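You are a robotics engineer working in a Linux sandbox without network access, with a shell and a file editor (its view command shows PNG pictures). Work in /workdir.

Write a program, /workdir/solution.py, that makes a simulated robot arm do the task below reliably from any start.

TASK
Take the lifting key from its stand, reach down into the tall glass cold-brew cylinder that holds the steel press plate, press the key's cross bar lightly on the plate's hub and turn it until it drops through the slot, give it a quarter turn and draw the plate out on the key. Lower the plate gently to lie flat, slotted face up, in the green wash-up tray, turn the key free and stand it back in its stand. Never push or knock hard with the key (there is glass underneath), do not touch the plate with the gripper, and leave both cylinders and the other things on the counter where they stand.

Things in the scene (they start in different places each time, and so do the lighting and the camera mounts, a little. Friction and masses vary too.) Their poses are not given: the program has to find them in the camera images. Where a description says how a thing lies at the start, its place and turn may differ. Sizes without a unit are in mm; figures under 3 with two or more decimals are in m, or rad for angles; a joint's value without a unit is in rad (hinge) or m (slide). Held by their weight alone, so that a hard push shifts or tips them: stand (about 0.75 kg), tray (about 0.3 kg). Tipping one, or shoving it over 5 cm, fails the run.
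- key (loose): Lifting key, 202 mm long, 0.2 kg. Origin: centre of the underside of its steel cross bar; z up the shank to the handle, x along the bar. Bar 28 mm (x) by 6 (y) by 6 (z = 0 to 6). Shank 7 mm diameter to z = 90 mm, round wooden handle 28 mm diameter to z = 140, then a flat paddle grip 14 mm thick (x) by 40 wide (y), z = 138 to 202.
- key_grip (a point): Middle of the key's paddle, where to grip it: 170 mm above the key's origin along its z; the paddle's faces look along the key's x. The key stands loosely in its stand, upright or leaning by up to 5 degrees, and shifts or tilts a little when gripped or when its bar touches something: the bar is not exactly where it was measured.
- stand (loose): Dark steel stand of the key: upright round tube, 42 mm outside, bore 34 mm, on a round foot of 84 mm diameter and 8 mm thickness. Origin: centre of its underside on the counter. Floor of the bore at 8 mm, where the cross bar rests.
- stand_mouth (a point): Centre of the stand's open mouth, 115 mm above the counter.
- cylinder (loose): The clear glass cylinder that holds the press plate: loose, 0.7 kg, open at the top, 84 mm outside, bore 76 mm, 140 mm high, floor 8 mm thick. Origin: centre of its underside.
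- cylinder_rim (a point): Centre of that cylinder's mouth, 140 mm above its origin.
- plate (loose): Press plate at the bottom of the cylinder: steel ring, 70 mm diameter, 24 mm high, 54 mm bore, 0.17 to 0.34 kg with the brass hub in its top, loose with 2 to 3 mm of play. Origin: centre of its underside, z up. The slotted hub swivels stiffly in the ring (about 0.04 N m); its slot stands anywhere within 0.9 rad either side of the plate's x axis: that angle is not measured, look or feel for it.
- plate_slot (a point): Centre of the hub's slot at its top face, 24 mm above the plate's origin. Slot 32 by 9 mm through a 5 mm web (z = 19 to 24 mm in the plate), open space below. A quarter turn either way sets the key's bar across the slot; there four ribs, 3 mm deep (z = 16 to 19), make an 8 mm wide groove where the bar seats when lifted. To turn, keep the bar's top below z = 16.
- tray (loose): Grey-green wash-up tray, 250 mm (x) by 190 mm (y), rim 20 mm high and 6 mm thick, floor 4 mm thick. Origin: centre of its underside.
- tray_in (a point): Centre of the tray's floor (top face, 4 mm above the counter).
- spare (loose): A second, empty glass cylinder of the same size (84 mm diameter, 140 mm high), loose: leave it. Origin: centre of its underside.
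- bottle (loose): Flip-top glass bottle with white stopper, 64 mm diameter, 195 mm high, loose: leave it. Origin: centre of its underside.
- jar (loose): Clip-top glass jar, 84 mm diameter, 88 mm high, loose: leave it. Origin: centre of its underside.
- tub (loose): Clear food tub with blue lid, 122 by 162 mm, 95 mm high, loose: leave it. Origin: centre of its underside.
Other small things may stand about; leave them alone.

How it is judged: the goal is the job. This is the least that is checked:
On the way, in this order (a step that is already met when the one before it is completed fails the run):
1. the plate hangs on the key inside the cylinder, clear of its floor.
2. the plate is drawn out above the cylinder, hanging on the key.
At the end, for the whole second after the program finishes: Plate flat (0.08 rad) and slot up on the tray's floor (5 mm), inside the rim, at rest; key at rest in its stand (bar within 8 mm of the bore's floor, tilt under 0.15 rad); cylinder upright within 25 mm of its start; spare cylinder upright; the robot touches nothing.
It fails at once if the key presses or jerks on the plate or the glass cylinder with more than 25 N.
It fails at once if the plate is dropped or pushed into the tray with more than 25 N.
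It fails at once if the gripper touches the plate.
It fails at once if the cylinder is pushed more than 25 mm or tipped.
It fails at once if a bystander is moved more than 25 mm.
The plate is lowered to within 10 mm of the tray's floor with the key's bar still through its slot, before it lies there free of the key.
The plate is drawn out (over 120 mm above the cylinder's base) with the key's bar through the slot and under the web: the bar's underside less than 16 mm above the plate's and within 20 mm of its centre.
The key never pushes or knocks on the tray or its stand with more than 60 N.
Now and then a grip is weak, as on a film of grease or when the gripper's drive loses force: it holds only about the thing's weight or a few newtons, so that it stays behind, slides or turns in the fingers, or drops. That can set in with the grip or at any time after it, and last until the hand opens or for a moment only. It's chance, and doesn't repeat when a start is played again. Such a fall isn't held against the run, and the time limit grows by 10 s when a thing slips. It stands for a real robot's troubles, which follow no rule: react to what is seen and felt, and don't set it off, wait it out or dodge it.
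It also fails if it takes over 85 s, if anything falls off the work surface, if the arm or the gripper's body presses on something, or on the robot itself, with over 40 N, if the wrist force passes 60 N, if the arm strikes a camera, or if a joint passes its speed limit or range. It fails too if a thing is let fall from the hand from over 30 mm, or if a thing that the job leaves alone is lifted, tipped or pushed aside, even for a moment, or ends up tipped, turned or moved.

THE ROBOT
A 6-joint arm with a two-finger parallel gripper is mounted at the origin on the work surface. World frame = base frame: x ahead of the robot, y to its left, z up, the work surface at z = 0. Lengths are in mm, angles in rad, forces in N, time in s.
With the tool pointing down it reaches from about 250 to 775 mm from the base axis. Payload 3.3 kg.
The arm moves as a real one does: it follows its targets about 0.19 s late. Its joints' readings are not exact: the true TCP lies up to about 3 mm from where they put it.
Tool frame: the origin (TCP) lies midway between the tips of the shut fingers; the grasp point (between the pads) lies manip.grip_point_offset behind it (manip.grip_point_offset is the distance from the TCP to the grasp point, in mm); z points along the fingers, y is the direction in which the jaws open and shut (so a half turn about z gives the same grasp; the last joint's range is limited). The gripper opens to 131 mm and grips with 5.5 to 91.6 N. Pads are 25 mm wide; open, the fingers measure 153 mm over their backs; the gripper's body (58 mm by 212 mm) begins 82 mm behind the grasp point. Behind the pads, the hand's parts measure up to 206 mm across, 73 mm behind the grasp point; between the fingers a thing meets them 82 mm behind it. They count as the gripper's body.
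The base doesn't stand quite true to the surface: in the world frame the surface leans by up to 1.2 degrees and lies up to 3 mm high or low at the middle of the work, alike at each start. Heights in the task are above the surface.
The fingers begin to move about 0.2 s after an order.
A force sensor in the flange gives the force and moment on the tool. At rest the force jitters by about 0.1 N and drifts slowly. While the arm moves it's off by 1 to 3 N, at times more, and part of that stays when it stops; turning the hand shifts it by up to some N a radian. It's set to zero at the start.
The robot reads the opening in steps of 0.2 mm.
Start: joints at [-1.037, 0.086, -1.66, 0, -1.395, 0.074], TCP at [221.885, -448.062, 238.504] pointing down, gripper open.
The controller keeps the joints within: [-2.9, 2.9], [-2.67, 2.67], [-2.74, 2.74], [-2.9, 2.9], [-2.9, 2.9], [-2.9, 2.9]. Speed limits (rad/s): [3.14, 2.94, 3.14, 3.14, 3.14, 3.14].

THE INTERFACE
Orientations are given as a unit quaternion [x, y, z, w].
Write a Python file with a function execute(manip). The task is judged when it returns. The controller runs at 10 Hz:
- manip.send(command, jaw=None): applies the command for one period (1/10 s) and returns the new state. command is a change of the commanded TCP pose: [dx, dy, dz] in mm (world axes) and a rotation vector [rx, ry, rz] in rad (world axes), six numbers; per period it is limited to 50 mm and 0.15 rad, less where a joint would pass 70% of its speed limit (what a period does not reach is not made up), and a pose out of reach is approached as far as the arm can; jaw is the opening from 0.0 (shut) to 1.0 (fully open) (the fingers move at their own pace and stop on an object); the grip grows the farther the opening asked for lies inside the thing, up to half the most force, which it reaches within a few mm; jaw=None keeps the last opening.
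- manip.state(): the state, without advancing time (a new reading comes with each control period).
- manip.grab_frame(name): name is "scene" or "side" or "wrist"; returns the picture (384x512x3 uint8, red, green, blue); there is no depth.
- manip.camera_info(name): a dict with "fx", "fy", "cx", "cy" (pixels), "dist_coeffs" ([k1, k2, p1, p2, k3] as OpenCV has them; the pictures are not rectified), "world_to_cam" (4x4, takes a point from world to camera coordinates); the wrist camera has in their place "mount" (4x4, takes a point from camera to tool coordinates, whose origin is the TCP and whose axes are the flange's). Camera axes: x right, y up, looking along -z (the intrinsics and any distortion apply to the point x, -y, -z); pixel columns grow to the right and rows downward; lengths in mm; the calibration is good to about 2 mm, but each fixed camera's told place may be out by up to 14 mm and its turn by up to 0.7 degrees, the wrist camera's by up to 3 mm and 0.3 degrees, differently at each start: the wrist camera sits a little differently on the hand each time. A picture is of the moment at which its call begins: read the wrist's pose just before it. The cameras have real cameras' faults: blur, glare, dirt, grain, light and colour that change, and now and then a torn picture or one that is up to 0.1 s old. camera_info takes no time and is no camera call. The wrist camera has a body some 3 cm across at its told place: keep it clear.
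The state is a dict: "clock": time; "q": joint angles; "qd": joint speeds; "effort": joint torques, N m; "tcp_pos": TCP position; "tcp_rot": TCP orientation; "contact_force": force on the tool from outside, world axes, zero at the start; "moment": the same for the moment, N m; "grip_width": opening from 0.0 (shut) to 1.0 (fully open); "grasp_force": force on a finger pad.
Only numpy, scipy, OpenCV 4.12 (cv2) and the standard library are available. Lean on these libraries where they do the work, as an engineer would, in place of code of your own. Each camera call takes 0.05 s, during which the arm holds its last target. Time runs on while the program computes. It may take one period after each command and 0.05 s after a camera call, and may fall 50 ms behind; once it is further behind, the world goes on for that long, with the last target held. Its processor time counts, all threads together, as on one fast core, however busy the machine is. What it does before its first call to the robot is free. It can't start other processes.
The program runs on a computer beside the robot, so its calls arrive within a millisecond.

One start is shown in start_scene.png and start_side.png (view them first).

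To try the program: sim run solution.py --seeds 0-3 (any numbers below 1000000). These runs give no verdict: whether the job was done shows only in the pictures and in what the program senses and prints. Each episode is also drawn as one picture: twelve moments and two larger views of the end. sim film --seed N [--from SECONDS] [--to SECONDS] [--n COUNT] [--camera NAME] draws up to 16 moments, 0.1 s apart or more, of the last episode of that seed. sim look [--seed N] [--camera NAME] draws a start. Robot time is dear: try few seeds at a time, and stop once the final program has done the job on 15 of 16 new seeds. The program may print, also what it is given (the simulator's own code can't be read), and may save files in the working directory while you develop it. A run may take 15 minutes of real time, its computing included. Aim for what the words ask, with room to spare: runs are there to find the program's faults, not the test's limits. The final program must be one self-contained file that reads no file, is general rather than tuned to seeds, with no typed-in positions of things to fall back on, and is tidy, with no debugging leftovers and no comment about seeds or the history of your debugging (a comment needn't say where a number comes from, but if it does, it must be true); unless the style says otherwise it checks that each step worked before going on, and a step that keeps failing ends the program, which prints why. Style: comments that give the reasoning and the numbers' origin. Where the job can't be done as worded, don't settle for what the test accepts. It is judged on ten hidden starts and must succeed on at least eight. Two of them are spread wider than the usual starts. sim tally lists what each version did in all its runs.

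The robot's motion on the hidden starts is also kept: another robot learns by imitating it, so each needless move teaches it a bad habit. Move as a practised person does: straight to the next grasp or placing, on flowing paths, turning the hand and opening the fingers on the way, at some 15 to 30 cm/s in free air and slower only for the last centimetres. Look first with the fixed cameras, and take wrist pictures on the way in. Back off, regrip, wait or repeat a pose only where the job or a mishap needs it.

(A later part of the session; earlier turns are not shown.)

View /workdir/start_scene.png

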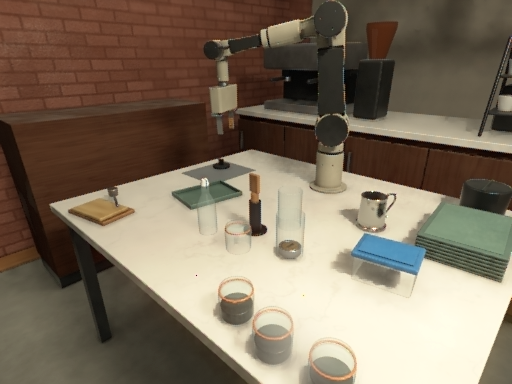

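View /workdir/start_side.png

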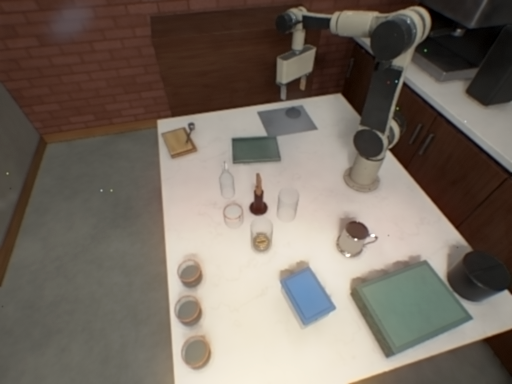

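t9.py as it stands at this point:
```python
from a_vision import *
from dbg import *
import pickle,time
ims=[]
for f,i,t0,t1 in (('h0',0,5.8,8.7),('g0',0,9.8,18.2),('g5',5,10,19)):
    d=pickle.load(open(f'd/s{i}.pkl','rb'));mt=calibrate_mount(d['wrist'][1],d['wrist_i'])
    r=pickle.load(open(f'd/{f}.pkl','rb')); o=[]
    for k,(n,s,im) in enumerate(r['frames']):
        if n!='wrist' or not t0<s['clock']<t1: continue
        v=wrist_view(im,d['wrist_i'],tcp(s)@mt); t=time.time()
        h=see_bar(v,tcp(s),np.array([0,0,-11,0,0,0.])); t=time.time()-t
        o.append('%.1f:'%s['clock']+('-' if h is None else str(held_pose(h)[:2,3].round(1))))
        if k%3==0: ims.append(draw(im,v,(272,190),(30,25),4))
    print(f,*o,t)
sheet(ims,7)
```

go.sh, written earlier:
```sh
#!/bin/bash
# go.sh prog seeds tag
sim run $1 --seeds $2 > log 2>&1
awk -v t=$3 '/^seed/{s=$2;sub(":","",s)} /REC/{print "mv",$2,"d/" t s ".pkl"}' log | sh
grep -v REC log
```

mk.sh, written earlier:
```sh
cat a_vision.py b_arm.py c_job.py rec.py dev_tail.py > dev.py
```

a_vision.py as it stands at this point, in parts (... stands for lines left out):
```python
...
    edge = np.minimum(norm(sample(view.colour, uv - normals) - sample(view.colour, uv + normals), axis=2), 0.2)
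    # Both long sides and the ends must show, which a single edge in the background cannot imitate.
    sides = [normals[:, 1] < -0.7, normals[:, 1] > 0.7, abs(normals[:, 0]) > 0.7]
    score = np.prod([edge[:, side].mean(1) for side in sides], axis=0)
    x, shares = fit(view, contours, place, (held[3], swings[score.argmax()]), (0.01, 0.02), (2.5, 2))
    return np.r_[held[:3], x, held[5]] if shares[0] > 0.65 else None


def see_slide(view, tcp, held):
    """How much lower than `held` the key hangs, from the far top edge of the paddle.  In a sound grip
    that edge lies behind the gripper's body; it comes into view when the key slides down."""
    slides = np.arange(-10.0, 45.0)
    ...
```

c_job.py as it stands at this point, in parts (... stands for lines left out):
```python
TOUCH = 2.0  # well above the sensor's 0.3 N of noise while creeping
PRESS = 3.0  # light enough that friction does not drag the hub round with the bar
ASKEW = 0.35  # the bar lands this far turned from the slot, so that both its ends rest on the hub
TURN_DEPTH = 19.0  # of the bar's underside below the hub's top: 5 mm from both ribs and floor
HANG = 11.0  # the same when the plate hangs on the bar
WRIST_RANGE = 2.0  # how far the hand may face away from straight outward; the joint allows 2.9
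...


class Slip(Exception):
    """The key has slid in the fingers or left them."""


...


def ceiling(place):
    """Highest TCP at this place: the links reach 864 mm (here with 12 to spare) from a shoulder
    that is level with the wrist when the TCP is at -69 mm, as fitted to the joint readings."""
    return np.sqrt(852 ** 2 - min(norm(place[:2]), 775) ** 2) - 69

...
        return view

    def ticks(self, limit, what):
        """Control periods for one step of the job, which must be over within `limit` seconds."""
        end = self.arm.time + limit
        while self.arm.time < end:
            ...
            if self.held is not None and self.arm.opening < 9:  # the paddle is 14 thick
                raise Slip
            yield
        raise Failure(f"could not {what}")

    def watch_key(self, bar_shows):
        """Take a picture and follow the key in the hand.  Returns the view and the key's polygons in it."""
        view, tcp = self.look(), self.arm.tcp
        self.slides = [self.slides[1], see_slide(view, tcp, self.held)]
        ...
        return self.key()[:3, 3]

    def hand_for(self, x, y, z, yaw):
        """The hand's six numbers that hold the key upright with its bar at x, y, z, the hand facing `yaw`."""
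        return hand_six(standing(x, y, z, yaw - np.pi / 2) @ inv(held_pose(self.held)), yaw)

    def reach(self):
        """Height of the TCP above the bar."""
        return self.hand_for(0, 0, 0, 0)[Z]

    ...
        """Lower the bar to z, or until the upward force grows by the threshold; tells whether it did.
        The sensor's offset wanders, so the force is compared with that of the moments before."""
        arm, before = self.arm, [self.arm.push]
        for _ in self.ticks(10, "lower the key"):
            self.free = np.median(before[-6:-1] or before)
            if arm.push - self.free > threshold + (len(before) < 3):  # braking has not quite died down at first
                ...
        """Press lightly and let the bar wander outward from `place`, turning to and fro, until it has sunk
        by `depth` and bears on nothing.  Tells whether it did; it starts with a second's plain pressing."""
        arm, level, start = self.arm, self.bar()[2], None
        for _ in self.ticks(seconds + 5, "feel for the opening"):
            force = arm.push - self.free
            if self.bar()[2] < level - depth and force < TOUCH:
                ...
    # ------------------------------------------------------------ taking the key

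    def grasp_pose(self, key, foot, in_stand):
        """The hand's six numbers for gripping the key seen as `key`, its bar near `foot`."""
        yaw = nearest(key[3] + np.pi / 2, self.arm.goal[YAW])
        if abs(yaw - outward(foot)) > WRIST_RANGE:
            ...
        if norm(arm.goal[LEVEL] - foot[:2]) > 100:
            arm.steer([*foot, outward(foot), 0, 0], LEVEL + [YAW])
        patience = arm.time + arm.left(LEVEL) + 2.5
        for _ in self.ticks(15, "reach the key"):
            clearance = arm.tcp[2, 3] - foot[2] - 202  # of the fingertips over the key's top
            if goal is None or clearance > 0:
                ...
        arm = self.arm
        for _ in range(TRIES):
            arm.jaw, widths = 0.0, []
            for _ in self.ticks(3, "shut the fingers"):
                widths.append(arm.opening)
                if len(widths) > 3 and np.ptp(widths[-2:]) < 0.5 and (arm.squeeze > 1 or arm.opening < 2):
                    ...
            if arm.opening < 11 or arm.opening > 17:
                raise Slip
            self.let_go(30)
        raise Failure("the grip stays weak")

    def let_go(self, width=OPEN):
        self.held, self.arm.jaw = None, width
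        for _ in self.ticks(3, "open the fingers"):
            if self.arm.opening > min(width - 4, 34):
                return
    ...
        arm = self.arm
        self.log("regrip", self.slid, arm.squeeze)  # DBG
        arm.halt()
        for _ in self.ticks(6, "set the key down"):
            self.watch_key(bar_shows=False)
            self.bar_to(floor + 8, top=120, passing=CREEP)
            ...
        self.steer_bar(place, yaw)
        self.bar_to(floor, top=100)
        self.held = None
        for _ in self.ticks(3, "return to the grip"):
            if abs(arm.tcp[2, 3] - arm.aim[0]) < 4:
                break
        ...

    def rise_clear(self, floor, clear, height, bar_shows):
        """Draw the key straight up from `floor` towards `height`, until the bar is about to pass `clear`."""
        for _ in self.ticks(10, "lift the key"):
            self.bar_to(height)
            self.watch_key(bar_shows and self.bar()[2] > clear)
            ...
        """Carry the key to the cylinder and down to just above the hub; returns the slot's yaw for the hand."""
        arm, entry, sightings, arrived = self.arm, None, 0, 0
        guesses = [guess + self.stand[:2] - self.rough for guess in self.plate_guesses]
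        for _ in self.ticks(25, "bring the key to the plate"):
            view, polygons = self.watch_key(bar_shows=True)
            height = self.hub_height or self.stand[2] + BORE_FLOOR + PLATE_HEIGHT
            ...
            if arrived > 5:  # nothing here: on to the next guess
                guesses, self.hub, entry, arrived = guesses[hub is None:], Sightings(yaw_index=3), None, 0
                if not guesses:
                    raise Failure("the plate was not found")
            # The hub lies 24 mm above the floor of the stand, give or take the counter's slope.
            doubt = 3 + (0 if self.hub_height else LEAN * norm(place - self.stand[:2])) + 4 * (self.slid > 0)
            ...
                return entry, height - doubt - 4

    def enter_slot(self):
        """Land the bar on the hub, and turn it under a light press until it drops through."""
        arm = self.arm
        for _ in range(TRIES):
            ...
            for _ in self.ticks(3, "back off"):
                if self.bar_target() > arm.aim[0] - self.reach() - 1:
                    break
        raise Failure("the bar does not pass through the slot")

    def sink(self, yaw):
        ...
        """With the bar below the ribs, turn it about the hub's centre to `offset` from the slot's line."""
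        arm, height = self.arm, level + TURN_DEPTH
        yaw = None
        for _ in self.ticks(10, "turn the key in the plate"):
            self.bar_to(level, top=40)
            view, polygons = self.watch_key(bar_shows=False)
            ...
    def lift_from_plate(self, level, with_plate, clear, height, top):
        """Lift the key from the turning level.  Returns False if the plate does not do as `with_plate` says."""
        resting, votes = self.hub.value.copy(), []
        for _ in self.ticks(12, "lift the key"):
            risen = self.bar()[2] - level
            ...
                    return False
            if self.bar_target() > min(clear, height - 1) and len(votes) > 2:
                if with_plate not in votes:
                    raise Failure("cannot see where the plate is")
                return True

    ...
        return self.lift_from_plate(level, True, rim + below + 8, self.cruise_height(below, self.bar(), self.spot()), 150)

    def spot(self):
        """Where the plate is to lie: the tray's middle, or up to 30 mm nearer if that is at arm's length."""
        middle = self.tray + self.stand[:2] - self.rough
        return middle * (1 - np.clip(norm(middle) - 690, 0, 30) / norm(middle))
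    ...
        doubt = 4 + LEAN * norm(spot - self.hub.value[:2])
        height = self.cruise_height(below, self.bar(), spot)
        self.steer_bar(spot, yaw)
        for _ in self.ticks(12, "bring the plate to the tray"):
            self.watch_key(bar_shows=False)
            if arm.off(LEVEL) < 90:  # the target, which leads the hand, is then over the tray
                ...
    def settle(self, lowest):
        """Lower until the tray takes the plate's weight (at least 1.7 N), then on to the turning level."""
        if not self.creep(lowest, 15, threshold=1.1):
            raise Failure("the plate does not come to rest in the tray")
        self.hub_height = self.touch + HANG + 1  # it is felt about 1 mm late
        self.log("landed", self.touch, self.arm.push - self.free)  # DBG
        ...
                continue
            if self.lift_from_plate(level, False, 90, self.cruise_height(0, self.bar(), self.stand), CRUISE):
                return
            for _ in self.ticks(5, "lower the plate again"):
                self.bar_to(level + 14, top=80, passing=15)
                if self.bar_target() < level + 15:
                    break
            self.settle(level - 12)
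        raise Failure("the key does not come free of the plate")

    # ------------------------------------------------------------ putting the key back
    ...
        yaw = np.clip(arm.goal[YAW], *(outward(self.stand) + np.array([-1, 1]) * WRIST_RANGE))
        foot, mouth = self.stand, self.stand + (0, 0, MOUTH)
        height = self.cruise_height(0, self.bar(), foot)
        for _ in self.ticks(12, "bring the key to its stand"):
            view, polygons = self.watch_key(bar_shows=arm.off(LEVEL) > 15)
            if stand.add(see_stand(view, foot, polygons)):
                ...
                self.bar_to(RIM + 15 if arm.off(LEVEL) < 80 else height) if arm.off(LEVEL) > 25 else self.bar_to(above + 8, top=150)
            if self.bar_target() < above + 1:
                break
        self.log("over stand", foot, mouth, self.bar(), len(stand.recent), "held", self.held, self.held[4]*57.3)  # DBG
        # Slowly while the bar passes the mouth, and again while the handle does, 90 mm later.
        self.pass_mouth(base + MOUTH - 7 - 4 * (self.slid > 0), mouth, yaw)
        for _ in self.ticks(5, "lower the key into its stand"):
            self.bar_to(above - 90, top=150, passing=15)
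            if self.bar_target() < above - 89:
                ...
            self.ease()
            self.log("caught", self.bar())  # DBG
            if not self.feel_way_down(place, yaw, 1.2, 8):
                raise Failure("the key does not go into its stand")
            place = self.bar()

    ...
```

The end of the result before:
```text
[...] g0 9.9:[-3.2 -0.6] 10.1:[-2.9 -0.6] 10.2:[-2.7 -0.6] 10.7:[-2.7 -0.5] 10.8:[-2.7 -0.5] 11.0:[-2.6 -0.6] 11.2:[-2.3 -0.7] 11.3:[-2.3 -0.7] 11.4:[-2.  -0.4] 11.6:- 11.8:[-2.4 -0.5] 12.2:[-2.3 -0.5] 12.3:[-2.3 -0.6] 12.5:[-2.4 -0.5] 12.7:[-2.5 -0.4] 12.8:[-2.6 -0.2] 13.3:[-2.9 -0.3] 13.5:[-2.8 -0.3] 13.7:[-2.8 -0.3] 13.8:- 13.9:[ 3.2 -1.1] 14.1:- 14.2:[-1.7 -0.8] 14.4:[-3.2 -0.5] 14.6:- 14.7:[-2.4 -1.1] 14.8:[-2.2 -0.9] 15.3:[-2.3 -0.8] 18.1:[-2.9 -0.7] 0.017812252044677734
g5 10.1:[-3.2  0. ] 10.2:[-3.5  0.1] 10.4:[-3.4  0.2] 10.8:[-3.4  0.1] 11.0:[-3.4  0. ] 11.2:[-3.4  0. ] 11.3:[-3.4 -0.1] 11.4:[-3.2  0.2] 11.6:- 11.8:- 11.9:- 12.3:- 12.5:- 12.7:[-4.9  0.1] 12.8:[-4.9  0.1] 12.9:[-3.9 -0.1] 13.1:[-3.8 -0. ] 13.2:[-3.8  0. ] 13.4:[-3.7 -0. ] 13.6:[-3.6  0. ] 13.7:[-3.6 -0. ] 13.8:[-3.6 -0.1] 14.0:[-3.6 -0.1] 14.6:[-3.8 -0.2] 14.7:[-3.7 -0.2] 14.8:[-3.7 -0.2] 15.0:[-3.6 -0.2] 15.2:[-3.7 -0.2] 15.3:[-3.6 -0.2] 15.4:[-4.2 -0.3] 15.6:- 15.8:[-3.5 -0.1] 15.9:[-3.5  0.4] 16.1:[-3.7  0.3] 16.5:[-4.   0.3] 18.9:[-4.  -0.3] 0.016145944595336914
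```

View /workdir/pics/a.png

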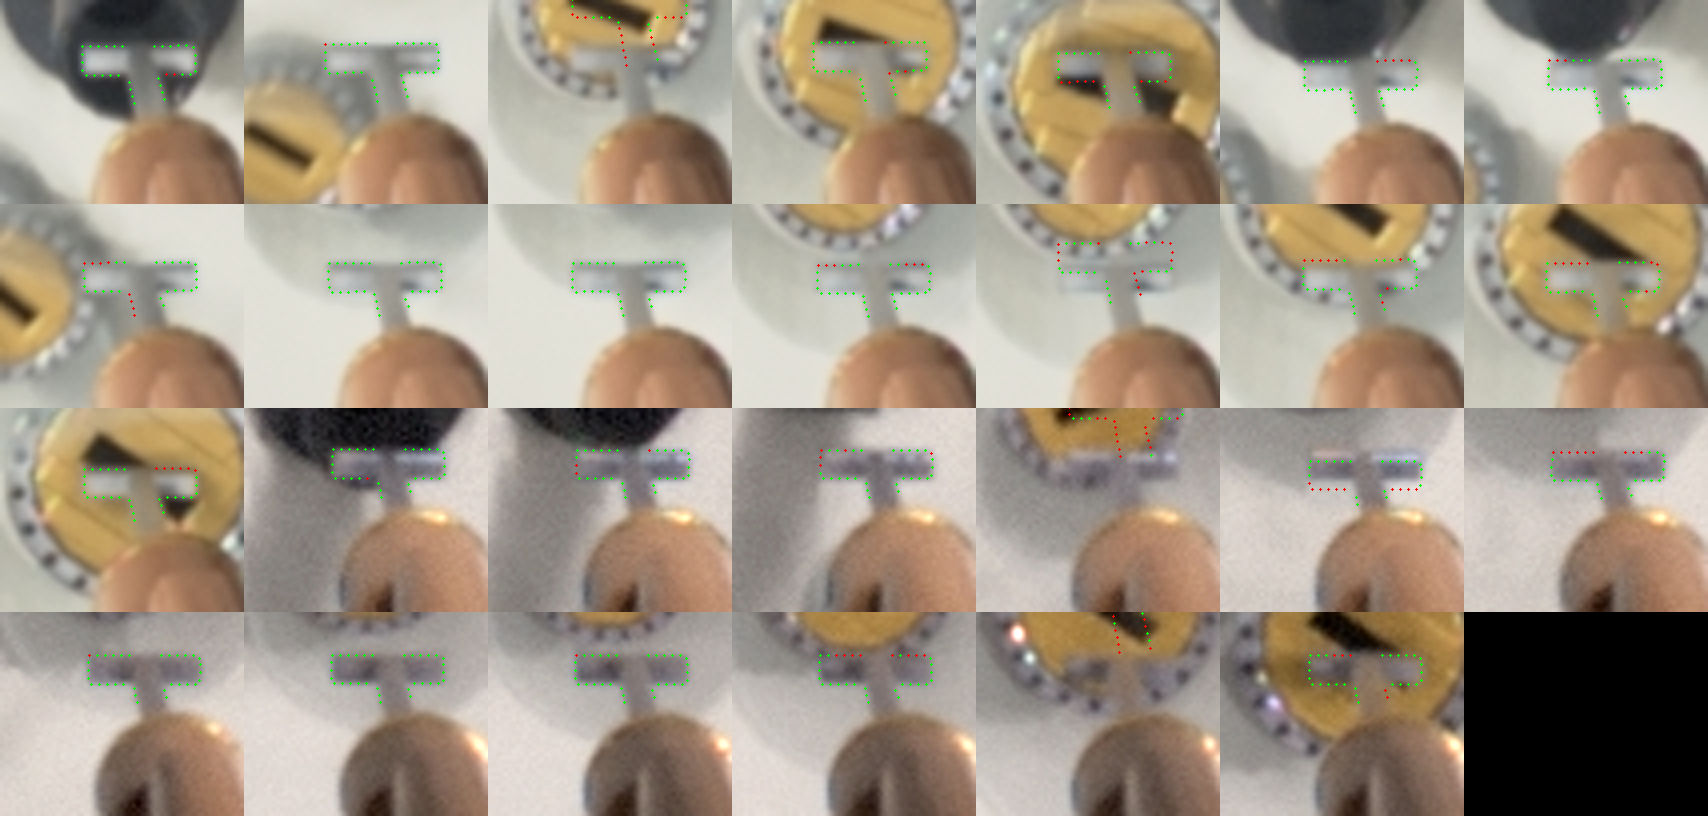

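```bash
cd /workdir; python3 - <<'E'
s=open('a_vision.py').read()
s=s.replace('''    score = np.prod([edge[:, side].mean(1) for side in sides], axis=0)
''','''    score = np.prod([edge[:, side].mean(1) for side in sides], axis=0)
    # The handle's end is too vague to measure by, but it tells the bar from the slot.
    points, normals = view.outline(HANDLE, place(held[3:5]), [PADDLE])
    uv = np.array([view.project(points, place((held[3], swing))) for swing in swings])
    red = view.warm - view.brass
    score *= np.maximum((sample(red, uv - 4 * normals) - sample(red, uv + 4 * normals)).mean(1), 0) ** 2
''')
open('a_vision.py','w').write(s)
E
python3 t9.py
cat > c_job.py <<'E'


# ---------------------------------------------------------------- the job

OPEN = 50.0  # 18 mm of room on either side of the 14 mm paddle
FIRM = 32.0  # pad force: a sound grip reads 46 N, half of the gripper's most
TRAVEL = 210.0  # the lowest point of the load clears the 195 mm bottle
SLOPE = 0.021  # the counter's steepest, 1.2 degrees
CREEP = 8.0  # towards glass: at the measured 7 N/mm, stopping 0.2 s late costs about 11 N
TOUCH = 2.0  # well above the sensor's 0.3 N of noise while creeping
PRESS = 3.5  # light enough that friction does not drag the hub round with the bar
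ASKEW = 0.35  # the bar lands this far turned from the slot, so that both its ends rest on the hub
TURN_DEPTH = 19.0  # of the bar's underside below the hub's top: 5 mm from both ribs and floor
HANG = 11.0  # the same when the plate hangs on the bar
BELOW = PLATE_HEIGHT - HANG  # the hanging plate then reaches this far below the bar
WRIST_RANGE = 2.0  # how far the hand may face away from straight outward; the joint allows 2.9
TRIES = 4


class Slip(Exception):
    """The key has slid in the fingers or left them."""


class Sightings:
    """The median of the last few measurements, which outvotes a stale, torn or misread picture."""

    def __init__(self, keep=3, yaw_index=None):
        self.keep, self.yaw_index, self.recent, self.value = keep, yaw_index, [], None

    def add(self, found):
        if found is None:
            return False
        if self.yaw_index is not None and self.value is not None:
            found[self.yaw_index] = nearest(found[self.yaw_index], self.value[self.yaw_index])
        self.recent = (self.recent + [found])[-self.keep:]
        self.value = np.median(self.recent, axis=0)
        return True


def outward(place):
    return np.arctan2(place[1], place[0])


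def within_wrist_range(yaw, place):
    return np.clip(yaw, outward(place) - WRIST_RANGE, outward(place) + WRIST_RANGE)


def ceiling(place):
    """Highest TCP at this place: the links reach 864 mm (here with 12 to spare) from a shoulder
    that is level with the wrist when the TCP is at -69 mm, as fitted to the joint readings."""
    return np.sqrt(852 ** 2 - min(norm(place[:2]), 775) ** 2) - 69


class Job:
    def __init__(self, manip):
        self.manip = manip
        self.info = manip.camera_info("wrist")
        self.mount = calibrate_mount(manip.grab_frame("wrist"), self.info)
        self.sound_grip = np.array([0, 0, -manip.grip_point_offset, 0, 0, 0.0])

        # The two cameras' errors are mostly shifts, and the stand, which both see well, reveals them.
        views = [fixed_view(manip, name) for name in ("scene", "side")]
        finds = rough_stand(views)
        self.rough = np.mean(finds, axis=0)
        shifts = [find - self.rough for find in finds]
        self.plate_guesses = rough_plates(views, shifts, self.rough)
        self.tray = rough_tray(views, shifts)

        self.arm = Arm(manip)
        self.stand = np.r_[self.rough, 0]  # centre of its underside
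        self.hub = Sightings(yaw_index=3)
        self.hub_height = None  # once it has been felt
        self.held = None  # the numbers of held_pose while the key is in the hand
        self.forget_grip()
        self.free = 0.0  # the upward force with the key touching nothing
        self.sense = 1  # of the turn in the slot
        self.key_in = "stand"  # or "plate", or "air"
        self.plate_in = "cylinder"  # or "tray", or "air"

    # ------------------------------------------------------------ seeing and feeling on the move

    def log(self, *a):  # DBG
        print("%5.1f" % self.manip.state()["clock"], *[np.round(x, 2) if not isinstance(x, str) and x is not None else x for x in a])  # DBG

    def look(self):
        tcp, half = self.arm.tcp, self.arm.opening / 2
        view = wrist_view(self.manip.grab_frame("wrist"), self.info, tcp @ self.mount)
        view.hidden = [view.hull(block((-13, 13), (side * half, side * (half + 13)), (-70, 0)), tcp)[1]
                       for side in (-1, 1)]
        view.hidden.append(np.float32([(0, 278), (512, 278), (512, 384), (0, 384)]))  # the fingers' carriages
        self.manip.views.append((self.manip.state()["clock"], view))  # DBG
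        return view

    def ticks(self, limit, what):
        """Control periods for one step of the job, which must be over within `limit` seconds."""
        end = self.arm.time + limit
        while self.arm.time < end:
            self.arm.step()
            if self.held is not None and self.arm.opening < 9:  # the paddle is 14 thick
                raise Slip
            yield
        raise Failure(f"could not {what}")

    def forget_grip(self):
        self.bars, self.slid, self.last_slide = Sightings(keep=9), 0.0, 0.0

    def watch_key(self, bar_shows):
        """Take a picture and follow the key in the hand.  Returns the view and the key's polygons in it."""
        view, tcp = self.look(), self.arm.tcp
        slide = see_slide(view, tcp, self.held)
        if min(slide, self.last_slide) > 4:  # twice running, and beyond this measurement's error
            self.log("slide", slide)  # DBG
            self.held[Z] += slide
            self.slid += slide
            self.bars, slide = Sightings(keep=9), 0.0
        self.last_slide = slide
        if bar_shows and slide <= 4 and self.bars.add(see_bar(view, tcp, self.held)) and len(self.bars.recent) > 2:
            self.held = self.bars.value.copy()
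        parts = [SHANK, HANDLE, PADDLE] + ([] if self.key_in == "plate" else [BAR])
        return view, [view.hull(part, self.key())[1] for part in parts]

    def weak(self):
        return self.arm.squeeze < FIRM or self.slid > 8

    def key(self):
        return self.arm.tcp @ held_pose(self.held)

    def bar(self):
        return self.key()[:3, 3]

    def hand_for(self, x, y, z, yaw):
        """The hand's six numbers that hold the key upright with its bar at x, y, z, the hand facing `yaw`."""
        return hand_six(standing(x, y, z, yaw - np.pi / 2) @ inv(held_pose(self.held)), yaw)

    def reach(self):
        """Height of the TCP above the bar."""
        return self.hand_for(0, 0, 0, 0)[Z]

    def steer_bar(self, place, yaw, at_least=0.0):
        goal = self.hand_for(place[0], place[1], 0, yaw)
        self.arm.steer(goal, LEVEL + TILT)
        self.arm.steer(goal, [YAW], at_least)

    def bar_to(self, z, **speeds):
        self.arm.rise_to(z + self.reach(), **speeds)

    def bar_target(self):
        """The height of the bar as commanded, which the bar itself follows 0.19 s later."""
        return self.arm.sent[Z] - self.reach()

    def cruise_height(self, below, *places):
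        return min([TRAVEL + below] + [ceiling(place) - self.reach() for place in places])

    def lower(self, z, top, passing, what):
        """Bring the bar down through free air, so that it passes z at a speed fit for creeping."""
        for _ in self.ticks(8, what):
            self.watch_key(bar_shows=False)
            self.bar_to(z, top=top, passing=passing)
            if self.bar_target() < z + 1:
                return

    def creep(self, z, speed, threshold=TOUCH):
        """Lower the bar to z, or until it meets something; tells whether it did.  The sensor's offset
        wanders, so the force is compared with that of the moments before."""
        arm, before = self.arm, [self.arm.push]
        self.bar_to(z, top=speed, passing=speed)
        for _ in self.ticks(10, "lower the key"):
            self.free = np.median(before[-5:])
            if arm.push - self.free > threshold:
                arm.hold(arm.tcp[2, 3] - 0.4)  # the target had run on into the obstacle
                arm.step()
                if arm.push - self.free > 0.7 * threshold:  # a real touch lasts, the sway of braking does not
                    return True
                self.log("false touch")  # DBG
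            if self.bar_target() <= z + 0.1:
                arm.hold(arm.goal[Z])
                return False
            before.append(arm.push)
            self.bar_to(z, top=speed, passing=speed)

    def feel_way_down(self, place, yaw, z, seconds):
        """Press lightly until the bar has sunk to z.  While it makes no headway it wanders outward from
        `place` and turns to and fro about `yaw`.  Tells whether it got there within the time."""
        arm, level, since = self.arm, self.bar()[2], self.arm.time
        end = arm.time + seconds
        for _ in self.ticks(seconds + 1, "feel for the opening"):
            force, bar = arm.push - self.free, self.bar()
            if bar[2] < z and force < PRESS:
                return True
            if arm.time > end:
                return False
            # Near the wanted force a third of the error is made up per period, which is stable in spite of the lag.
            excess = force - PRESS
            sinking = CREEP * PERIOD * min(-excess / (PRESS - 0.7), 1) ** 2
            arm.hold(arm.goal[Z] + (min(0.045 * excess, 1) if excess > 0 else -sinking))
            if arm.left([YAW]) > 0:
                since = arm.time
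            elif bar[2] < level - 2:  # it has gone in: search on from here if it catches again
                level, since, yaw = bar[2], arm.time, arm.goal[YAW]
                place = (hand_matrix(arm.goal) @ held_pose(self.held))[:3, 3]
            t = arm.time - since - 0.8
            if t > 0 and force > 1:
                # The joints stick over about 1 mm, so a smaller circle would not move the bar.
                spot = place[:2] + min(1.2 + 0.5 * t, 4) * np.array([np.cos(3.5 * t), np.sin(3.5 * t)])
                arm.goal[LEVEL + [YAW]] = self.hand_for(*spot, 0, yaw + 0.08 * np.sin(2.2 * t))[LEVEL + [YAW]]

    # ------------------------------------------------------------ taking the key

    def grasp_pose(self, key, foot):
        """The hand's six numbers for gripping the key seen as `key`, its bar near `foot`."""
        yaw = nearest(key[3] + np.pi / 2, self.arm.goal[YAW])
        if abs(yaw - outward(foot)) > WRIST_RANGE:
            yaw = nearest(yaw, outward(foot))
        if self.key_in == "stand":
            # The closing pads right the key, and the bore leaves it only 3 mm of room that way.
            along = np.array([np.cos(yaw), np.sin(yaw)])
            key = [*(foot[:2] + along * (along @ (key[:2] - foot[:2]))), foot[2], 0, 0, 0]
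        return hand_six(key_pose([*key[:3], yaw - np.pi / 2, *key[4:]]) @ inv(held_pose(self.sound_grip)), yaw)

    def key_foot(self):
        """Where the bar rests when the key is left in the stand or in the plate."""
        if self.key_in == "stand":
            return self.stand + (0, 0, BORE_FLOOR)
        return np.r_[self.hub.value[:2], self.hub_height - PLATE_HEIGHT]

    def take_key(self):
        """Fly in over the key, looking, and grip it."""
        arm, in_stand, foot = self.arm, self.key_in == "stand", self.key_foot()
        stand, key, sights = Sightings(), Sightings(yaw_index=3), []
        self.held, arm.jaw, goal = None, OPEN, None
        arm.rise_to(min(foot[2] + 280, ceiling(foot)))  # 80 mm over the key, for a good view of it
        far = norm(arm.goal[LEVEL] - foot[:2]) > 100
        if far:
            arm.steer([*foot, outward(foot), 0, 0], LEVEL + [YAW])
        patience = arm.time + arm.left(LEVEL) + 3
        for _ in self.ticks(15, "reach the key"):
            clearance = arm.tcp[2, 3] - foot[2] - 202  # of the fingertips over the key's top
            if clearance > 0:
                view = self.look()
                if in_stand and stand.add(see_stand(view, self.stand)):
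                    sights.append((view.eye, stand.recent[-1][0]))
                    self.stand = np.r_[stand.value[0, :2], triangulate_height(sights) if far else self.stand[2]]
                    foot = self.key_foot()
                if stand.value is not None or not in_stand:
                    key.add(see_key(view, foot, *((HANDLE_TOP, 20) if in_stand else (HANDLE, 50))))
                if self.hub_height is None:
                    self.hub.add(see_hub(view, self.stand[2] + BORE_FLOOR + PLATE_HEIGHT))
            if len(key.recent) < 2:
                if arm.time > patience:
                    raise Failure(f"the key is not to be seen standing in the {self.key_in}")
                continue
            goal = self.grasp_pose(key.value, foot)
            arm.steer(goal, LEVEL + TILT)
            arm.steer(goal, [YAW])
            if arm.off(LEVEL) < 12 and arm.off([YAW]) < 0.3 or arm.sent[Z] < foot[2] + 205:
                arm.rise_to(goal[Z], top=150)
            elif arm.left(LEVEL) < 0.9:
                arm.rise_to(foot[2] + 215, top=150)
            if abs(arm.tcp[2, 3] - goal[Z]) < 6 and arm.left(LEVEL + [YAW]) < 0.1:  # the fingers start late
                break
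        self.log("stand", self.stand, "key", key.value, "hub", self.hub.value)  # DBG
        self.close(foot[2])

    def close(self, floor):
        """Shut the fingers on the key, which rests at the height `floor`; afresh if the grip feels weak."""
        arm = self.arm
        for _ in range(TRIES):
            arm.jaw, widths = 0.0, []
            for _ in self.ticks(3, "shut the fingers"):
                widths.append(arm.opening)
                if len(widths) > 2 and np.ptp(widths[-2:]) < 0.5 and (arm.squeeze > 1 or arm.opening < 2):
                    break
            self.log("grip", arm.opening, arm.squeeze)  # DBG
            if not 11 < arm.opening < 17:  # not the paddle's faces
                raise Slip
            if arm.squeeze > FIRM:
                self.held = np.array([0, 0, (arm.tcp[2, 3] - floor) / -arm.tcp[2, 2] - GRIP_HEIGHT, 0, 0, 0])
                self.forget_grip()
                return
            self.let_go(30)
        raise Failure("the grip stays weak")

    def let_go(self, width):
        self.held, self.arm.jaw = None, width
        for _ in self.ticks(3, "open the fingers"):
            if self.arm.opening > 26:
                return

    def recover(self):
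        """After a slip: set the key down where it came from, if it is still in the hand, and grip it anew."""
        arm = self.arm
        self.log("RECOVER", self.key_in, self.plate_in, arm.opening, arm.squeeze, self.slid)  # DBG
        arm.halt()
        if self.key_in == "air" or self.plate_in == "air":
            raise Failure("the key slipped out of the fingers on the way and fell")
        foot = self.key_foot()
        if self.held is None or arm.opening < 9:
            self.let_go(OPEN)
            return self.take_key()
        self.lower(foot[2] + 10, 120, CREEP, "set the key down")
        self.creep(foot[2] - 6, CREEP)
        arm.rise_to(foot[2] + GRIP_HEIGHT + self.sound_grip[Z], top=100)
        self.let_go(30)
        for _ in self.ticks(3, "return to the grip"):
            if abs(arm.tcp[2, 3] - arm.aim[0]) < 4:
                break
        self.close(foot[2])

    def draw_key(self):
        """Lift the key straight out of its stand, until the bar is about to clear the mouth."""
        for _ in self.ticks(10, "lift the key"):
            height = self.cruise_height(0, self.stand)
            self.bar_to(height)
            self.watch_key(bar_shows=self.bar()[2] > self.stand[2] + MOUTH - 25)
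            if self.weak():
                raise Slip
            if self.bar_target() > min(self.stand[2] + MOUTH + 15, height - 1):
                self.key_in = "air"
                return

    # ------------------------------------------------------------ into the slot

    def follow_hub(self, view, polygons, height, slot_shows=True):
        known, found = self.hub.value, None
        if known is not None:
            found = see_hub(view, height, [*known[:2], height, known[3]], polygons, slot_shows)
        if found is None and self.bar()[2] > RIM:
            found = see_hub(view, height, key=polygons)
        return self.hub.add(found)

    def choose_entry(self):
        """The hand's yaw with the bar along the slot, and the sense in which to turn into it and on:
        the least turning on the way there that keeps the wrist within its range."""
        here, radial = self.arm.goal[YAW], outward(self.hub.value)

        def cost(option):
            entry, sense = option
            first, last = entry - sense * ASKEW, entry + sense * np.pi / 2
            return abs(first - here) + 10 * max(0, abs(first - radial) - WRIST_RANGE, abs(last - radial) - WRIST_RANGE)

        entries = nearest(self.hub.value[3] + np.pi / 2, here) + np.pi * np.array([-1, 0, 1])
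        return min(product(entries, (-1, 1)), key=cost)

    def reach_hub(self):
        """Carry the key to the cylinder and down to just above the hub.  Returns the hand's yaw with
        the bar along the slot, and the lowest that the hub can be."""
        arm, entry, seen, waited = self.arm, None, 0, 0
        guesses = [guess + self.stand[:2] - self.rough for guess in self.plate_guesses]
        for _ in self.ticks(25, "bring the key to the plate"):
            # The hub lies 24 mm above the floor of the stand, give or take the counter's slope.
            height = self.hub_height or self.stand[2] + BORE_FLOOR + PLATE_HEIGHT
            view, polygons = self.watch_key(bar_shows=True)
            seen += self.follow_hub(view, polygons, height, slot_shows=self.bar()[2] > height + 60)
            hub = self.hub.value
            if hub is None:
                place = guesses[0]
                self.steer_bar(place, within_wrist_range(arm.goal[YAW], place))
            else:
                place = hub[:2]
                if entry is None:
                    entry, self.sense = self.choose_entry()
                entry = nearest(hub[3] + np.pi / 2, entry)
                self.steer_bar(place, entry - self.sense * ASKEW)
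            waited = waited + 1 if arm.off(LEVEL) < 5 and seen < 2 else 0
            if waited > 6:  # nothing here: on to the next guess
                guesses = guesses[1:] if hub is None else guesses
                if not guesses or self.hub_height:
                    raise Failure("the plate was not found")
                self.hub, entry, waited = Sightings(yaw_index=3), None, 0
                continue
            doubt = 4 + (0 if self.hub_height else SLOPE * norm(place - self.stand[:2])) + 4 * (self.slid > 0)
            if self.key_in == "cylinder" or (seen > 1 and arm.off(LEVEL) < 14):  # the bore leaves the handle 24 mm
                if self.bar()[2] < RIM:
                    self.key_in = "cylinder"
                if arm.left([YAW]) > 0.9 or len(self.bars.recent) < 3 and self.bar_target() > height + 40:
                    self.bar_to(height + 35, top=200)  # where the bar shows well against the brass
                else:
                    self.bar_to(height + doubt, top=200, passing=CREEP)
            elif seen > 1 and arm.off(LEVEL) < 80:
                self.bar_to(RIM + 15)
            else:
                self.bar_to(self.cruise_height(0, place, self.bar()))
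            if self.bar_target() < height + doubt + 1:
                return entry, height - doubt - 4

    def enter_slot(self):
        """Land the bar on the hub, and turn it under a light press until it drops through."""
        arm = self.arm
        for _ in range(TRIES):
            entry, lowest = self.reach_hub()
            self.log("over hub", self.hub.value, "held", held_pose(self.held)[:3, 3], len(self.bars.recent))  # DBG
            if self.creep(lowest, CREEP):
                # Bar and hub are now equally far from the camera, so one picture lines them up exactly.
                self.hub_height, last = self.bar()[2], self.hub.value
                view, polygons = self.watch_key(bar_shows=False)
                found = see_hub(view, self.hub_height, last, polygons, slot_shows=False)
                self.hub = Sightings(yaw_index=3)
                self.hub.add(found if found is not None and norm((found - last)[:2]) < 4 else last)
                self.log("touch", found, "bar", self.bar(), arm.push - self.free)  # DBG
                self.steer_bar(self.hub.value, entry, at_least=0.8)
                # The shank is 1 mm thicker than the bar and may yet catch on the hub, 6 mm down.
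                if self.feel_way_down(self.hub.value, entry, self.hub_height - 7.5, 9):
                    self.key_in = "plate"
                    self.log("through", self.bar(), arm.goal[YAW] - entry)  # DBG
                    return
            self.log("NOT IN")  # DBG
            self.back_off()
        raise Failure("the bar does not pass through the slot")

    def back_off(self):
        """Rise within the cylinder to where bar and slot can both be seen again."""
        self.bars = Sightings(keep=9)
        self.bar_to(RIM - 20, top=150)
        for _ in self.ticks(4, "back off"):
            self.watch_key(bar_shows=True)
            if self.bar()[2] > RIM - 25:
                return

    # ------------------------------------------------------------ the plate

    def turn_bar(self, offset):
        """Sink the bar below the ribs and turn it about the hub's centre to `offset` from the slot's line."""
        arm, yaw, slot_shows = self.arm, None, True
        level, free = self.hub_height - TURN_DEPTH, arm.push
        self.bar_to(level, top=15)
        for _ in self.ticks(10, "turn the key in the plate"):
            if arm.push - free > 5:  # on the floor: the heights were out
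                self.log("FLOOR in turn", self.bar())  # DBG
                self.hub_height = self.bar()[2] + PLATE_HEIGHT
                level, free = self.hub_height - TURN_DEPTH, np.inf
                arm.hold(arm.tcp[2, 3])
                self.bar_to(level)
            view, polygons = self.watch_key(bar_shows=False)
            # The handle hides half of the slot as it comes to lie across the bar.
            slot_shows = abs(np.cos(heading(self.key()) - self.hub.value[3])) > 0.6
            self.follow_hub(view, polygons, self.hub_height, slot_shows)
            hub = self.hub.value
            if yaw is None and abs(self.bar_target() - level) < 3.5:
                self.log("turn", hub, self.bar())  # DBG
                yaw = arm.goal[YAW] + self.sense * 0.4  # of two ways equally long, the one wanted
            if yaw is not None:
                yaw = nearest(hub[3] + np.pi / 2 + offset, yaw)
                if arm.left([YAW]) > 0.3 or abs(yaw - arm.goal[YAW]) > 0.04:
                    self.steer_bar(hub, yaw)
                if arm.off([YAW]) < 0.03 and arm.left([YAW]) < 0.2:
                    self.log("turned", hub, self.bar(), heading(self.key()))  # DBG
                    return

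    def plate_follows(self, view, polygons):
        """Whether the plate is seen hanging on the bar rather than lying where it was; None if it is not seen."""
        resting = self.hub.value
        hanging = np.r_[self.bar() + (0, 0, HANG), resting[3]]
        for guess in (hanging, resting):
            found = see_hub(view, guess[2], guess, polygons, slot_shows=False)
            if found is not None:
                at = view.project(found[:3])
                self.log("   hub vs hanging", at - view.project(hanging[:3]), "resting", at - view.project(resting[:3]))  # DBG
                return bool(norm(at - view.project(hanging[:3])) < norm(at - view.project(resting[:3])))
        return None

    def lift(self, with_plate, clear, height, top):
        """Lift the key from the turning level towards `height`, until the bar is about to pass `clear`.
        Returns False as soon as the plate is seen not to do as `with_plate` says."""
        level, votes = self.hub_height - TURN_DEPTH, []
        for _ in self.ticks(12, "lift the key"):
            risen = self.bar()[2] - level
            # Slowly until the bar is seated under the web, or has entered the slot.
            self.bar_to(height, top=20 if self.bar_target() < level + 9 else top if with_plate in votes else 80)
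            view, polygons = self.watch_key(bar_shows=not with_plate and risen > 35)
            if self.weak():
                raise Slip
            if risen > 28 and votes.count(with_plate) < 2:  # by now the two cases lie 5 pixels apart
                votes.append(self.plate_follows(view, polygons))
                if votes.count(not with_plate) > 1:
                    return False
            if self.bar_target() > min(clear, height - 1):
                if with_plate in votes:
                    return True
                if len(votes) > 8:
                    raise Failure("cannot see where the plate is")

    def draw_plate(self):
        """Give the quarter turn and draw the plate out of the cylinder, if it does hang on the bar."""
        self.turn_bar(np.pi / 2)
        rim = self.hub_height - PLATE_HEIGHT - BORE_FLOOR + RIM
        if self.lift(True, rim + BELOW + 10, self.cruise_height(BELOW, self.bar(), self.tray_spot()), 160):
            self.plate_in = "air"
        else:
            self.key_in = "cylinder"

    def tray_spot(self):
        """Where the plate is to lie: the tray's middle, or up to 30 mm nearer if that is at arm's length."""
        middle = self.tray + self.stand[:2] - self.rough
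        return middle * (1 - np.clip(norm(middle) - 690, 0, 30) / norm(middle))

    def lay_plate(self):
        arm, spot = self.arm, self.tray_spot()
        yaw = within_wrist_range(arm.goal[YAW], spot)
        landing = self.hub_height - HANG - BORE_FLOOR + TRAY_FLOOR  # the bar's height then, on a level counter
        doubt = 4 + SLOPE * norm(spot - self.hub.value[:2])
        height = self.cruise_height(BELOW, self.bar(), spot)
        self.steer_bar(spot, yaw)
        for _ in self.ticks(12, "bring the plate to the tray"):
            self.watch_key(bar_shows=False)
            if arm.off(LEVEL) < 80:  # the target, which leads the hand, is then over the tray
                self.bar_to(landing + doubt, passing=15)
            else:
                self.bar_to(height)
            if self.bar_target() < landing + doubt + 1:
                break
        self.settle(landing - doubt - BELOW)
        self.plate_in = "tray"
        self.hub = Sightings(yaw_index=3)
        self.hub.add(np.r_[self.bar()[:2], self.hub_height, yaw])  # in its groove, the bar lies across the slot
        self.sense = np.sign(outward(spot) - yaw) or 1

    def settle(self, lowest):
        """Lower gently until the tray has taken the plate's weight, which is 1.7 N or more."""
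        arm, pushes, heights = self.arm, [], []
        self.bar_to(lowest, top=15, passing=15)
        for _ in self.ticks(8, "lower the plate"):
            pushes.append(arm.push)
            heights.append(self.bar()[2])
            if len(pushes) > 2 and pushes[-1] - np.median(pushes[-5:-1]) > 5.5:  # more than any plate: the floor
                self.log("FLOOR in settle", np.array(pushes))  # DBG
                self.hub_height = heights[-1] + PLATE_HEIGHT
                return arm.hold(arm.tcp[2, 3])
            if len(pushes) > 4 and min(pushes[-2:]) - np.median(pushes[-6:-2]) > 1.1:
                self.hub_height = np.mean(heights[-3:-1]) + HANG
                self.log("landed", self.hub_height, np.array(pushes))  # DBG
                return
            if self.bar_target() < lowest:
                break
        raise Failure("the plate does not come to rest in the tray")

    def free_key(self, clear, height):
        """Turn the bar into line with the slot and lift it out, leaving the plate."""
        for _ in range(TRIES):
            self.turn_bar(0)
            if self.weak():
                raise Slip
            if self.lift(False, clear, height, CRUISE):
                return
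            self.log("PLATE CAME ALONG")  # DBG
            self.lower(self.hub_height - HANG + 5, 80, 15, "lower the plate again")
        raise Failure("the key does not come free of the plate")

    # ------------------------------------------------------------ putting the key back

    def return_key(self):
        arm, stand, base = self.arm, Sightings(), self.stand[2]
        yaw = within_wrist_range(arm.goal[YAW], self.stand)
        foot, mouth = self.stand, self.stand + (0, 0, MOUTH)
        height = self.cruise_height(0, self.bar(), foot)
        for _ in self.ticks(12, "bring the key to its stand"):
            view, polygons = self.watch_key(bar_shows=True)
            if stand.add(see_stand(view, foot, polygons)):
                foot, mouth = stand.value
            self.steer_bar(mouth, yaw)
            doubt = 4 + 4 * (self.slid > 0)
            if arm.off(LEVEL) < 3 or self.bar_target() < base + MOUTH + 11:
                self.bar_to(base + MOUTH + doubt, top=150, passing=15)
            elif arm.off(LEVEL) < 70:
                self.bar_to(base + MOUTH + 15 if arm.off(LEVEL) < 35 else RIM + 15, top=150)
            else:
                self.bar_to(height)
            if self.bar_target() < base + MOUTH + doubt + 1:
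                break
        self.log("over stand", foot, mouth, self.bar(), len(stand.recent), "held", held_pose(self.held)[:3, 3])  # DBG
        # Slowly while the bar passes the mouth, and again while the handle does, 90 mm later.
        self.pass_mouth(base + MOUTH - doubt - 3, mouth, yaw)
        self.key_in = "stand"
        self.lower(base + MOUTH - 90 + doubt, 150, 15, "lower the key into its stand")
        self.pass_mouth(base + BORE_FLOOR + doubt + 1, self.bar(), yaw)
        self.creep(base + BORE_FLOOR - doubt - 2, 10)
        self.log("floor", self.bar(), arm.push - self.free)  # DBG

    def pass_mouth(self, z, place, yaw):
        if self.creep(z, 15, threshold=3):
            self.log("CAUGHT", self.bar())  # DBG
            if not self.feel_way_down(place, yaw, min(z + 3, self.bar()[2] - 3), 9):
                raise Failure("the key does not go into its stand")

    def leave(self):
        """Let go, rise clear, and see that the key stands."""
        arm, foot, key = self.arm, self.key_foot(), None
        self.let_go(OPEN)
        arm.rise_to(foot[2] + 235, top=200)  # the fingertips end 33 mm above the key
        for _ in self.ticks(4, "see the key standing in its stand"):
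            if key is None and arm.tcp[2, 3] > foot[2] + 205:
                key = see_key(self.look(), foot, HANDLE_TOP, 20)
            if key is not None and abs(arm.tcp[2, 3] - arm.aim[0]) < 3:
                self.log("left", key)  # DBG
                return

    # ------------------------------------------------------------ the whole

    def carry_on(self):
        """Do what remains of the job, with the key in the hand."""
        if self.plate_in == "cylinder":
            if self.key_in == "stand":
                self.draw_key()
            elif self.key_in == "plate":  # gripped anew: the bar must be seen before it can be seated
                self.sense = np.sign(outward(self.bar()) - self.arm.goal[YAW]) or 1
                self.free_key(RIM - 30, RIM - 20)
                self.key_in = "cylinder"
            for _ in range(TRIES):
                self.enter_slot()
                if self.weak():
                    raise Slip
                self.draw_plate()
                if self.plate_in == "air":
                    break
                self.back_off()
            else:
                raise Failure("the plate does not come up on the key")
            self.lay_plate()
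        if self.key_in == "plate":
            self.free_key(90, self.cruise_height(0, self.bar(), self.stand))
            self.key_in = "air"
        self.return_key()

    def run(self):
        grip = self.take_key
        for _ in range(TRIES + 1):
            try:
                grip()
                self.carry_on()
                break
            except Slip:
                if self.key_in == "stand" and self.plate_in == "tray":  # it slid home by itself
                    break
                grip = self.recover
        else:
            raise Failure("the key keeps slipping")
        self.leave()


def execute(manip):
    try:
        Job(manip).run()
    except Failure as why:
        print("Stopped:", why)
E
sed -i 's/^LAG = .*$//' b_arm.py
sh mk.sh; rm d/h*; ./go.sh dev.py 0,4 h
```

```text
h0 5.8:[ 0.9 -1.1] 6.0:- 6.1:[ 1.3 -0.9] 6.3:[ 1.6 -1.3] 6.4:- 6.6:- 6.7:[ 1.6 -1.3] 6.9:[ 1.6 -1.1] 7.0:[-6.  -0.7] 7.2:[ 2.  -1.3] 7.3:[ 1.2 -1. ] 7.5:- 8.5:[-0.8 -1.2] 0.017578125
g0 9.9:[-3.2 -0.6] 10.1:[-2.9 -0.6] 10.2:[-2.7 -0.6] 10.7:[-2.7 -0.5] 10.8:[-2.7 -0.5] 11.0:[-2.6 -0.6] 11.2:[-2.3 -0.7] 11.3:[-2.4 -0.7] 11.4:[-2.  -0.4] 11.6:- 11.8:[-2.4 -0.5] 12.2:[-2.3 -0.5] 12.3:[-2.3 -0.6] 12.5:[-2.4 -0.5] 12.7:[-2.5 -0.4] 12.8:[-2.6 -0.2] 13.3:[-2.9 -0.3] 13.5:[-2.8 -0.3] 13.7:[-2.8 -0.3] 13.8:- 13.9:[-4.  -0.3] 14.1:[-3.7 -0.5] 14.2:[-1.8 -0.6] 14.4:[-3.7 -0.3] 14.6:- 14.7:[-2.4 -1.1] 14.8:[-2.2 -0.9] 15.3:[-2.4 -0.8] 18.1:[-2.9 -0.7] 0.01311039924621582
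g5 10.1:[-3.2  0.1] 10.2:[-3.5  0.1] 10.4:[-3.4  0.2] 10.8:[-3.4  0.1] 11.0:[-3.4  0. ] 11.2:[-3.4  0. ] 11.3:[-3.4 -0.1] 11.4:[-3.2  0.2] 11.6:- 11.8:[-3.5  0.1] 11.9:- 12.3:- 12.5:- 12.7:[-4.9  0.1] 12.8:[-4.9  0.1] 12.9:[-3.9 -0.1] 13.1:[-3.8 -0. ] 13.2:[-3.8  0. ] 13.4:[-3.7 -0. ] 13.6:[-3.6  0. ] 13.7:[-3.6 -0. ] 13.8:[-3.6 -0.1] 14.0:[-3.6 -0.1] 14.6:[-3.8 -0.2] 14.7:[-3.7 -0.2] 14.8:[-3.7 -0.2] 15.0:[-3.6 -0.2] 15.2:[-3.7 -0.2] 15.3:[-3.6 -0.2] 15.4:[-4.2 -0.3] 15.6:[-4.2 -0. ] 15.8:[-3.5 -0.1] 15.9:[-3.5  0.4] 16.1:- 16.5:- 18.9:- 0.014611959457397461
seed 0: stopped at 30.95 s: the program stopped with an error, or used up its computing time (30.95 s, 0.05 s of it while the program computed)
  peaks (forces smoothed over 0.04 s; joint_speed as a share of its limit): {'wrist_N': 11.03, 'joint_speed': 0.34}
  printed:
    Traceback (most recent call last):
      File "/workdir/dev.py", line 1261, in execute
        m.notes=[(t,getattr(v,'dbg',[])) for t,v in m.views]; m.save()
                                                              ~~~~~~^^
      File "/workdir/dev.py", line 1251, in save
        pickle.dump(dict(states=s.states,frames=s.frames,info=s.info,notes=s.notes),open(n,'wb'))
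        ~~~~~~~~~~~^^^^^^^^^^^^^^^^^^^^^^^^^^^^^^^^^^^^^^^^^^^^^^^^^^^^^^^^^^^^^^^^^^^^^^^^^^^^^^
    OSError: [Errno 27] File too large
      4.2 stand [607.35 128.62  -0.99] key [606.76 131.16   7.24   2.28  -0.02  -0.01] hub [497.19 115.14  30.93   1.57]
      4.7 grip 13.76 45.77
      7.7 over hub [495.22 114.26  31.01   1.58] held [ -3.4   -1.18 159.31] 9
      8.9 touch [495.54 114.34  30.86   1.58] bar [495.88 114.11  30.86] 6.92
     11.2 through [495.84 114.18  22.62] 0.0
     11.7 turn [496.15 114.3   30.86   1.57] [495.75 114.17  18.1 ]
     13.9 turned [497.58 114.07  30.86   1.57] [496.8  113.44   9.8 ] -3.12
     15.0    hub vs hanging [-0.65  0.23] resting [0.91 4.98]
     15.2    hub vs hanging [-0.56  0.31] resting [1.59 7.45]
     19.4 landed 31.26 [-5.49 -5.18 -5.22 -5.04 -4.75 -4.19 -2.07 -2.6 ]
     19.6 turn [ 470.39 -281.94   31.26   -1.57] [ 470.17 -281.99   16.54]
     21.8 turned [ 468.87 -281.36   31.26   -1.57] [ 467.37 -282.63    9.51] -1.59
     23.0    hub vs hanging [-1.87 -4.69] resting [-0.02 -0.27]
     23.1    hub vs hanging [-2.54 -7.11] resting [ 0.06 -0.29]
     26.3 over stand [607.11 129.54  -0.99] [607.   130.41 114.01] [606.91 129.25 123.89] 3 held [ -2.82  -1.2  159.32]
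     29.7 floor [607.94 130.22   6.93] 12.36
     30.9 left [607.71 131.58   7.53   1.6   -0.01   0.01]
seed 4: ran (22.42 s, 0.67 s of it while the program computed)
  peaks (forces smoothed over 0.04 s; joint_speed as a share of its limit): {'wrist_N': 17.46, 'joint_speed': 0.34}
  printed:
      5.4 stand [668.67  92.22   1.56] key [668.84  92.94   9.42   0.46  -0.01   0.01] hub [505.01  75.15  33.44   2.06]
      5.9 grip 13.76 45.76
      9.0 over hub [502.54  73.07  33.56   2.06] held [ -0.76  -0.15 159.34] 9
     10.5 touch [502.6   73.06  33.3    2.06] bar [503.24  72.81  33.3 ] 9.42
     15.8 through [501.58  74.76  25.31] -0.06
     16.2 turn [502.69  73.63  33.3    2.03] [500.97  74.39  19.57]
     18.5 turned [503.02  72.11  33.3    2.02] [502.52  72.68  12.2 ] 0.43
    Stopped: cannot see where the plate is
seed 0 drawn, picture: /workdir/pics/film_29_0.png
seed 4 drawn, picture: /workdir/pics/film_29_4.png
2 run
```

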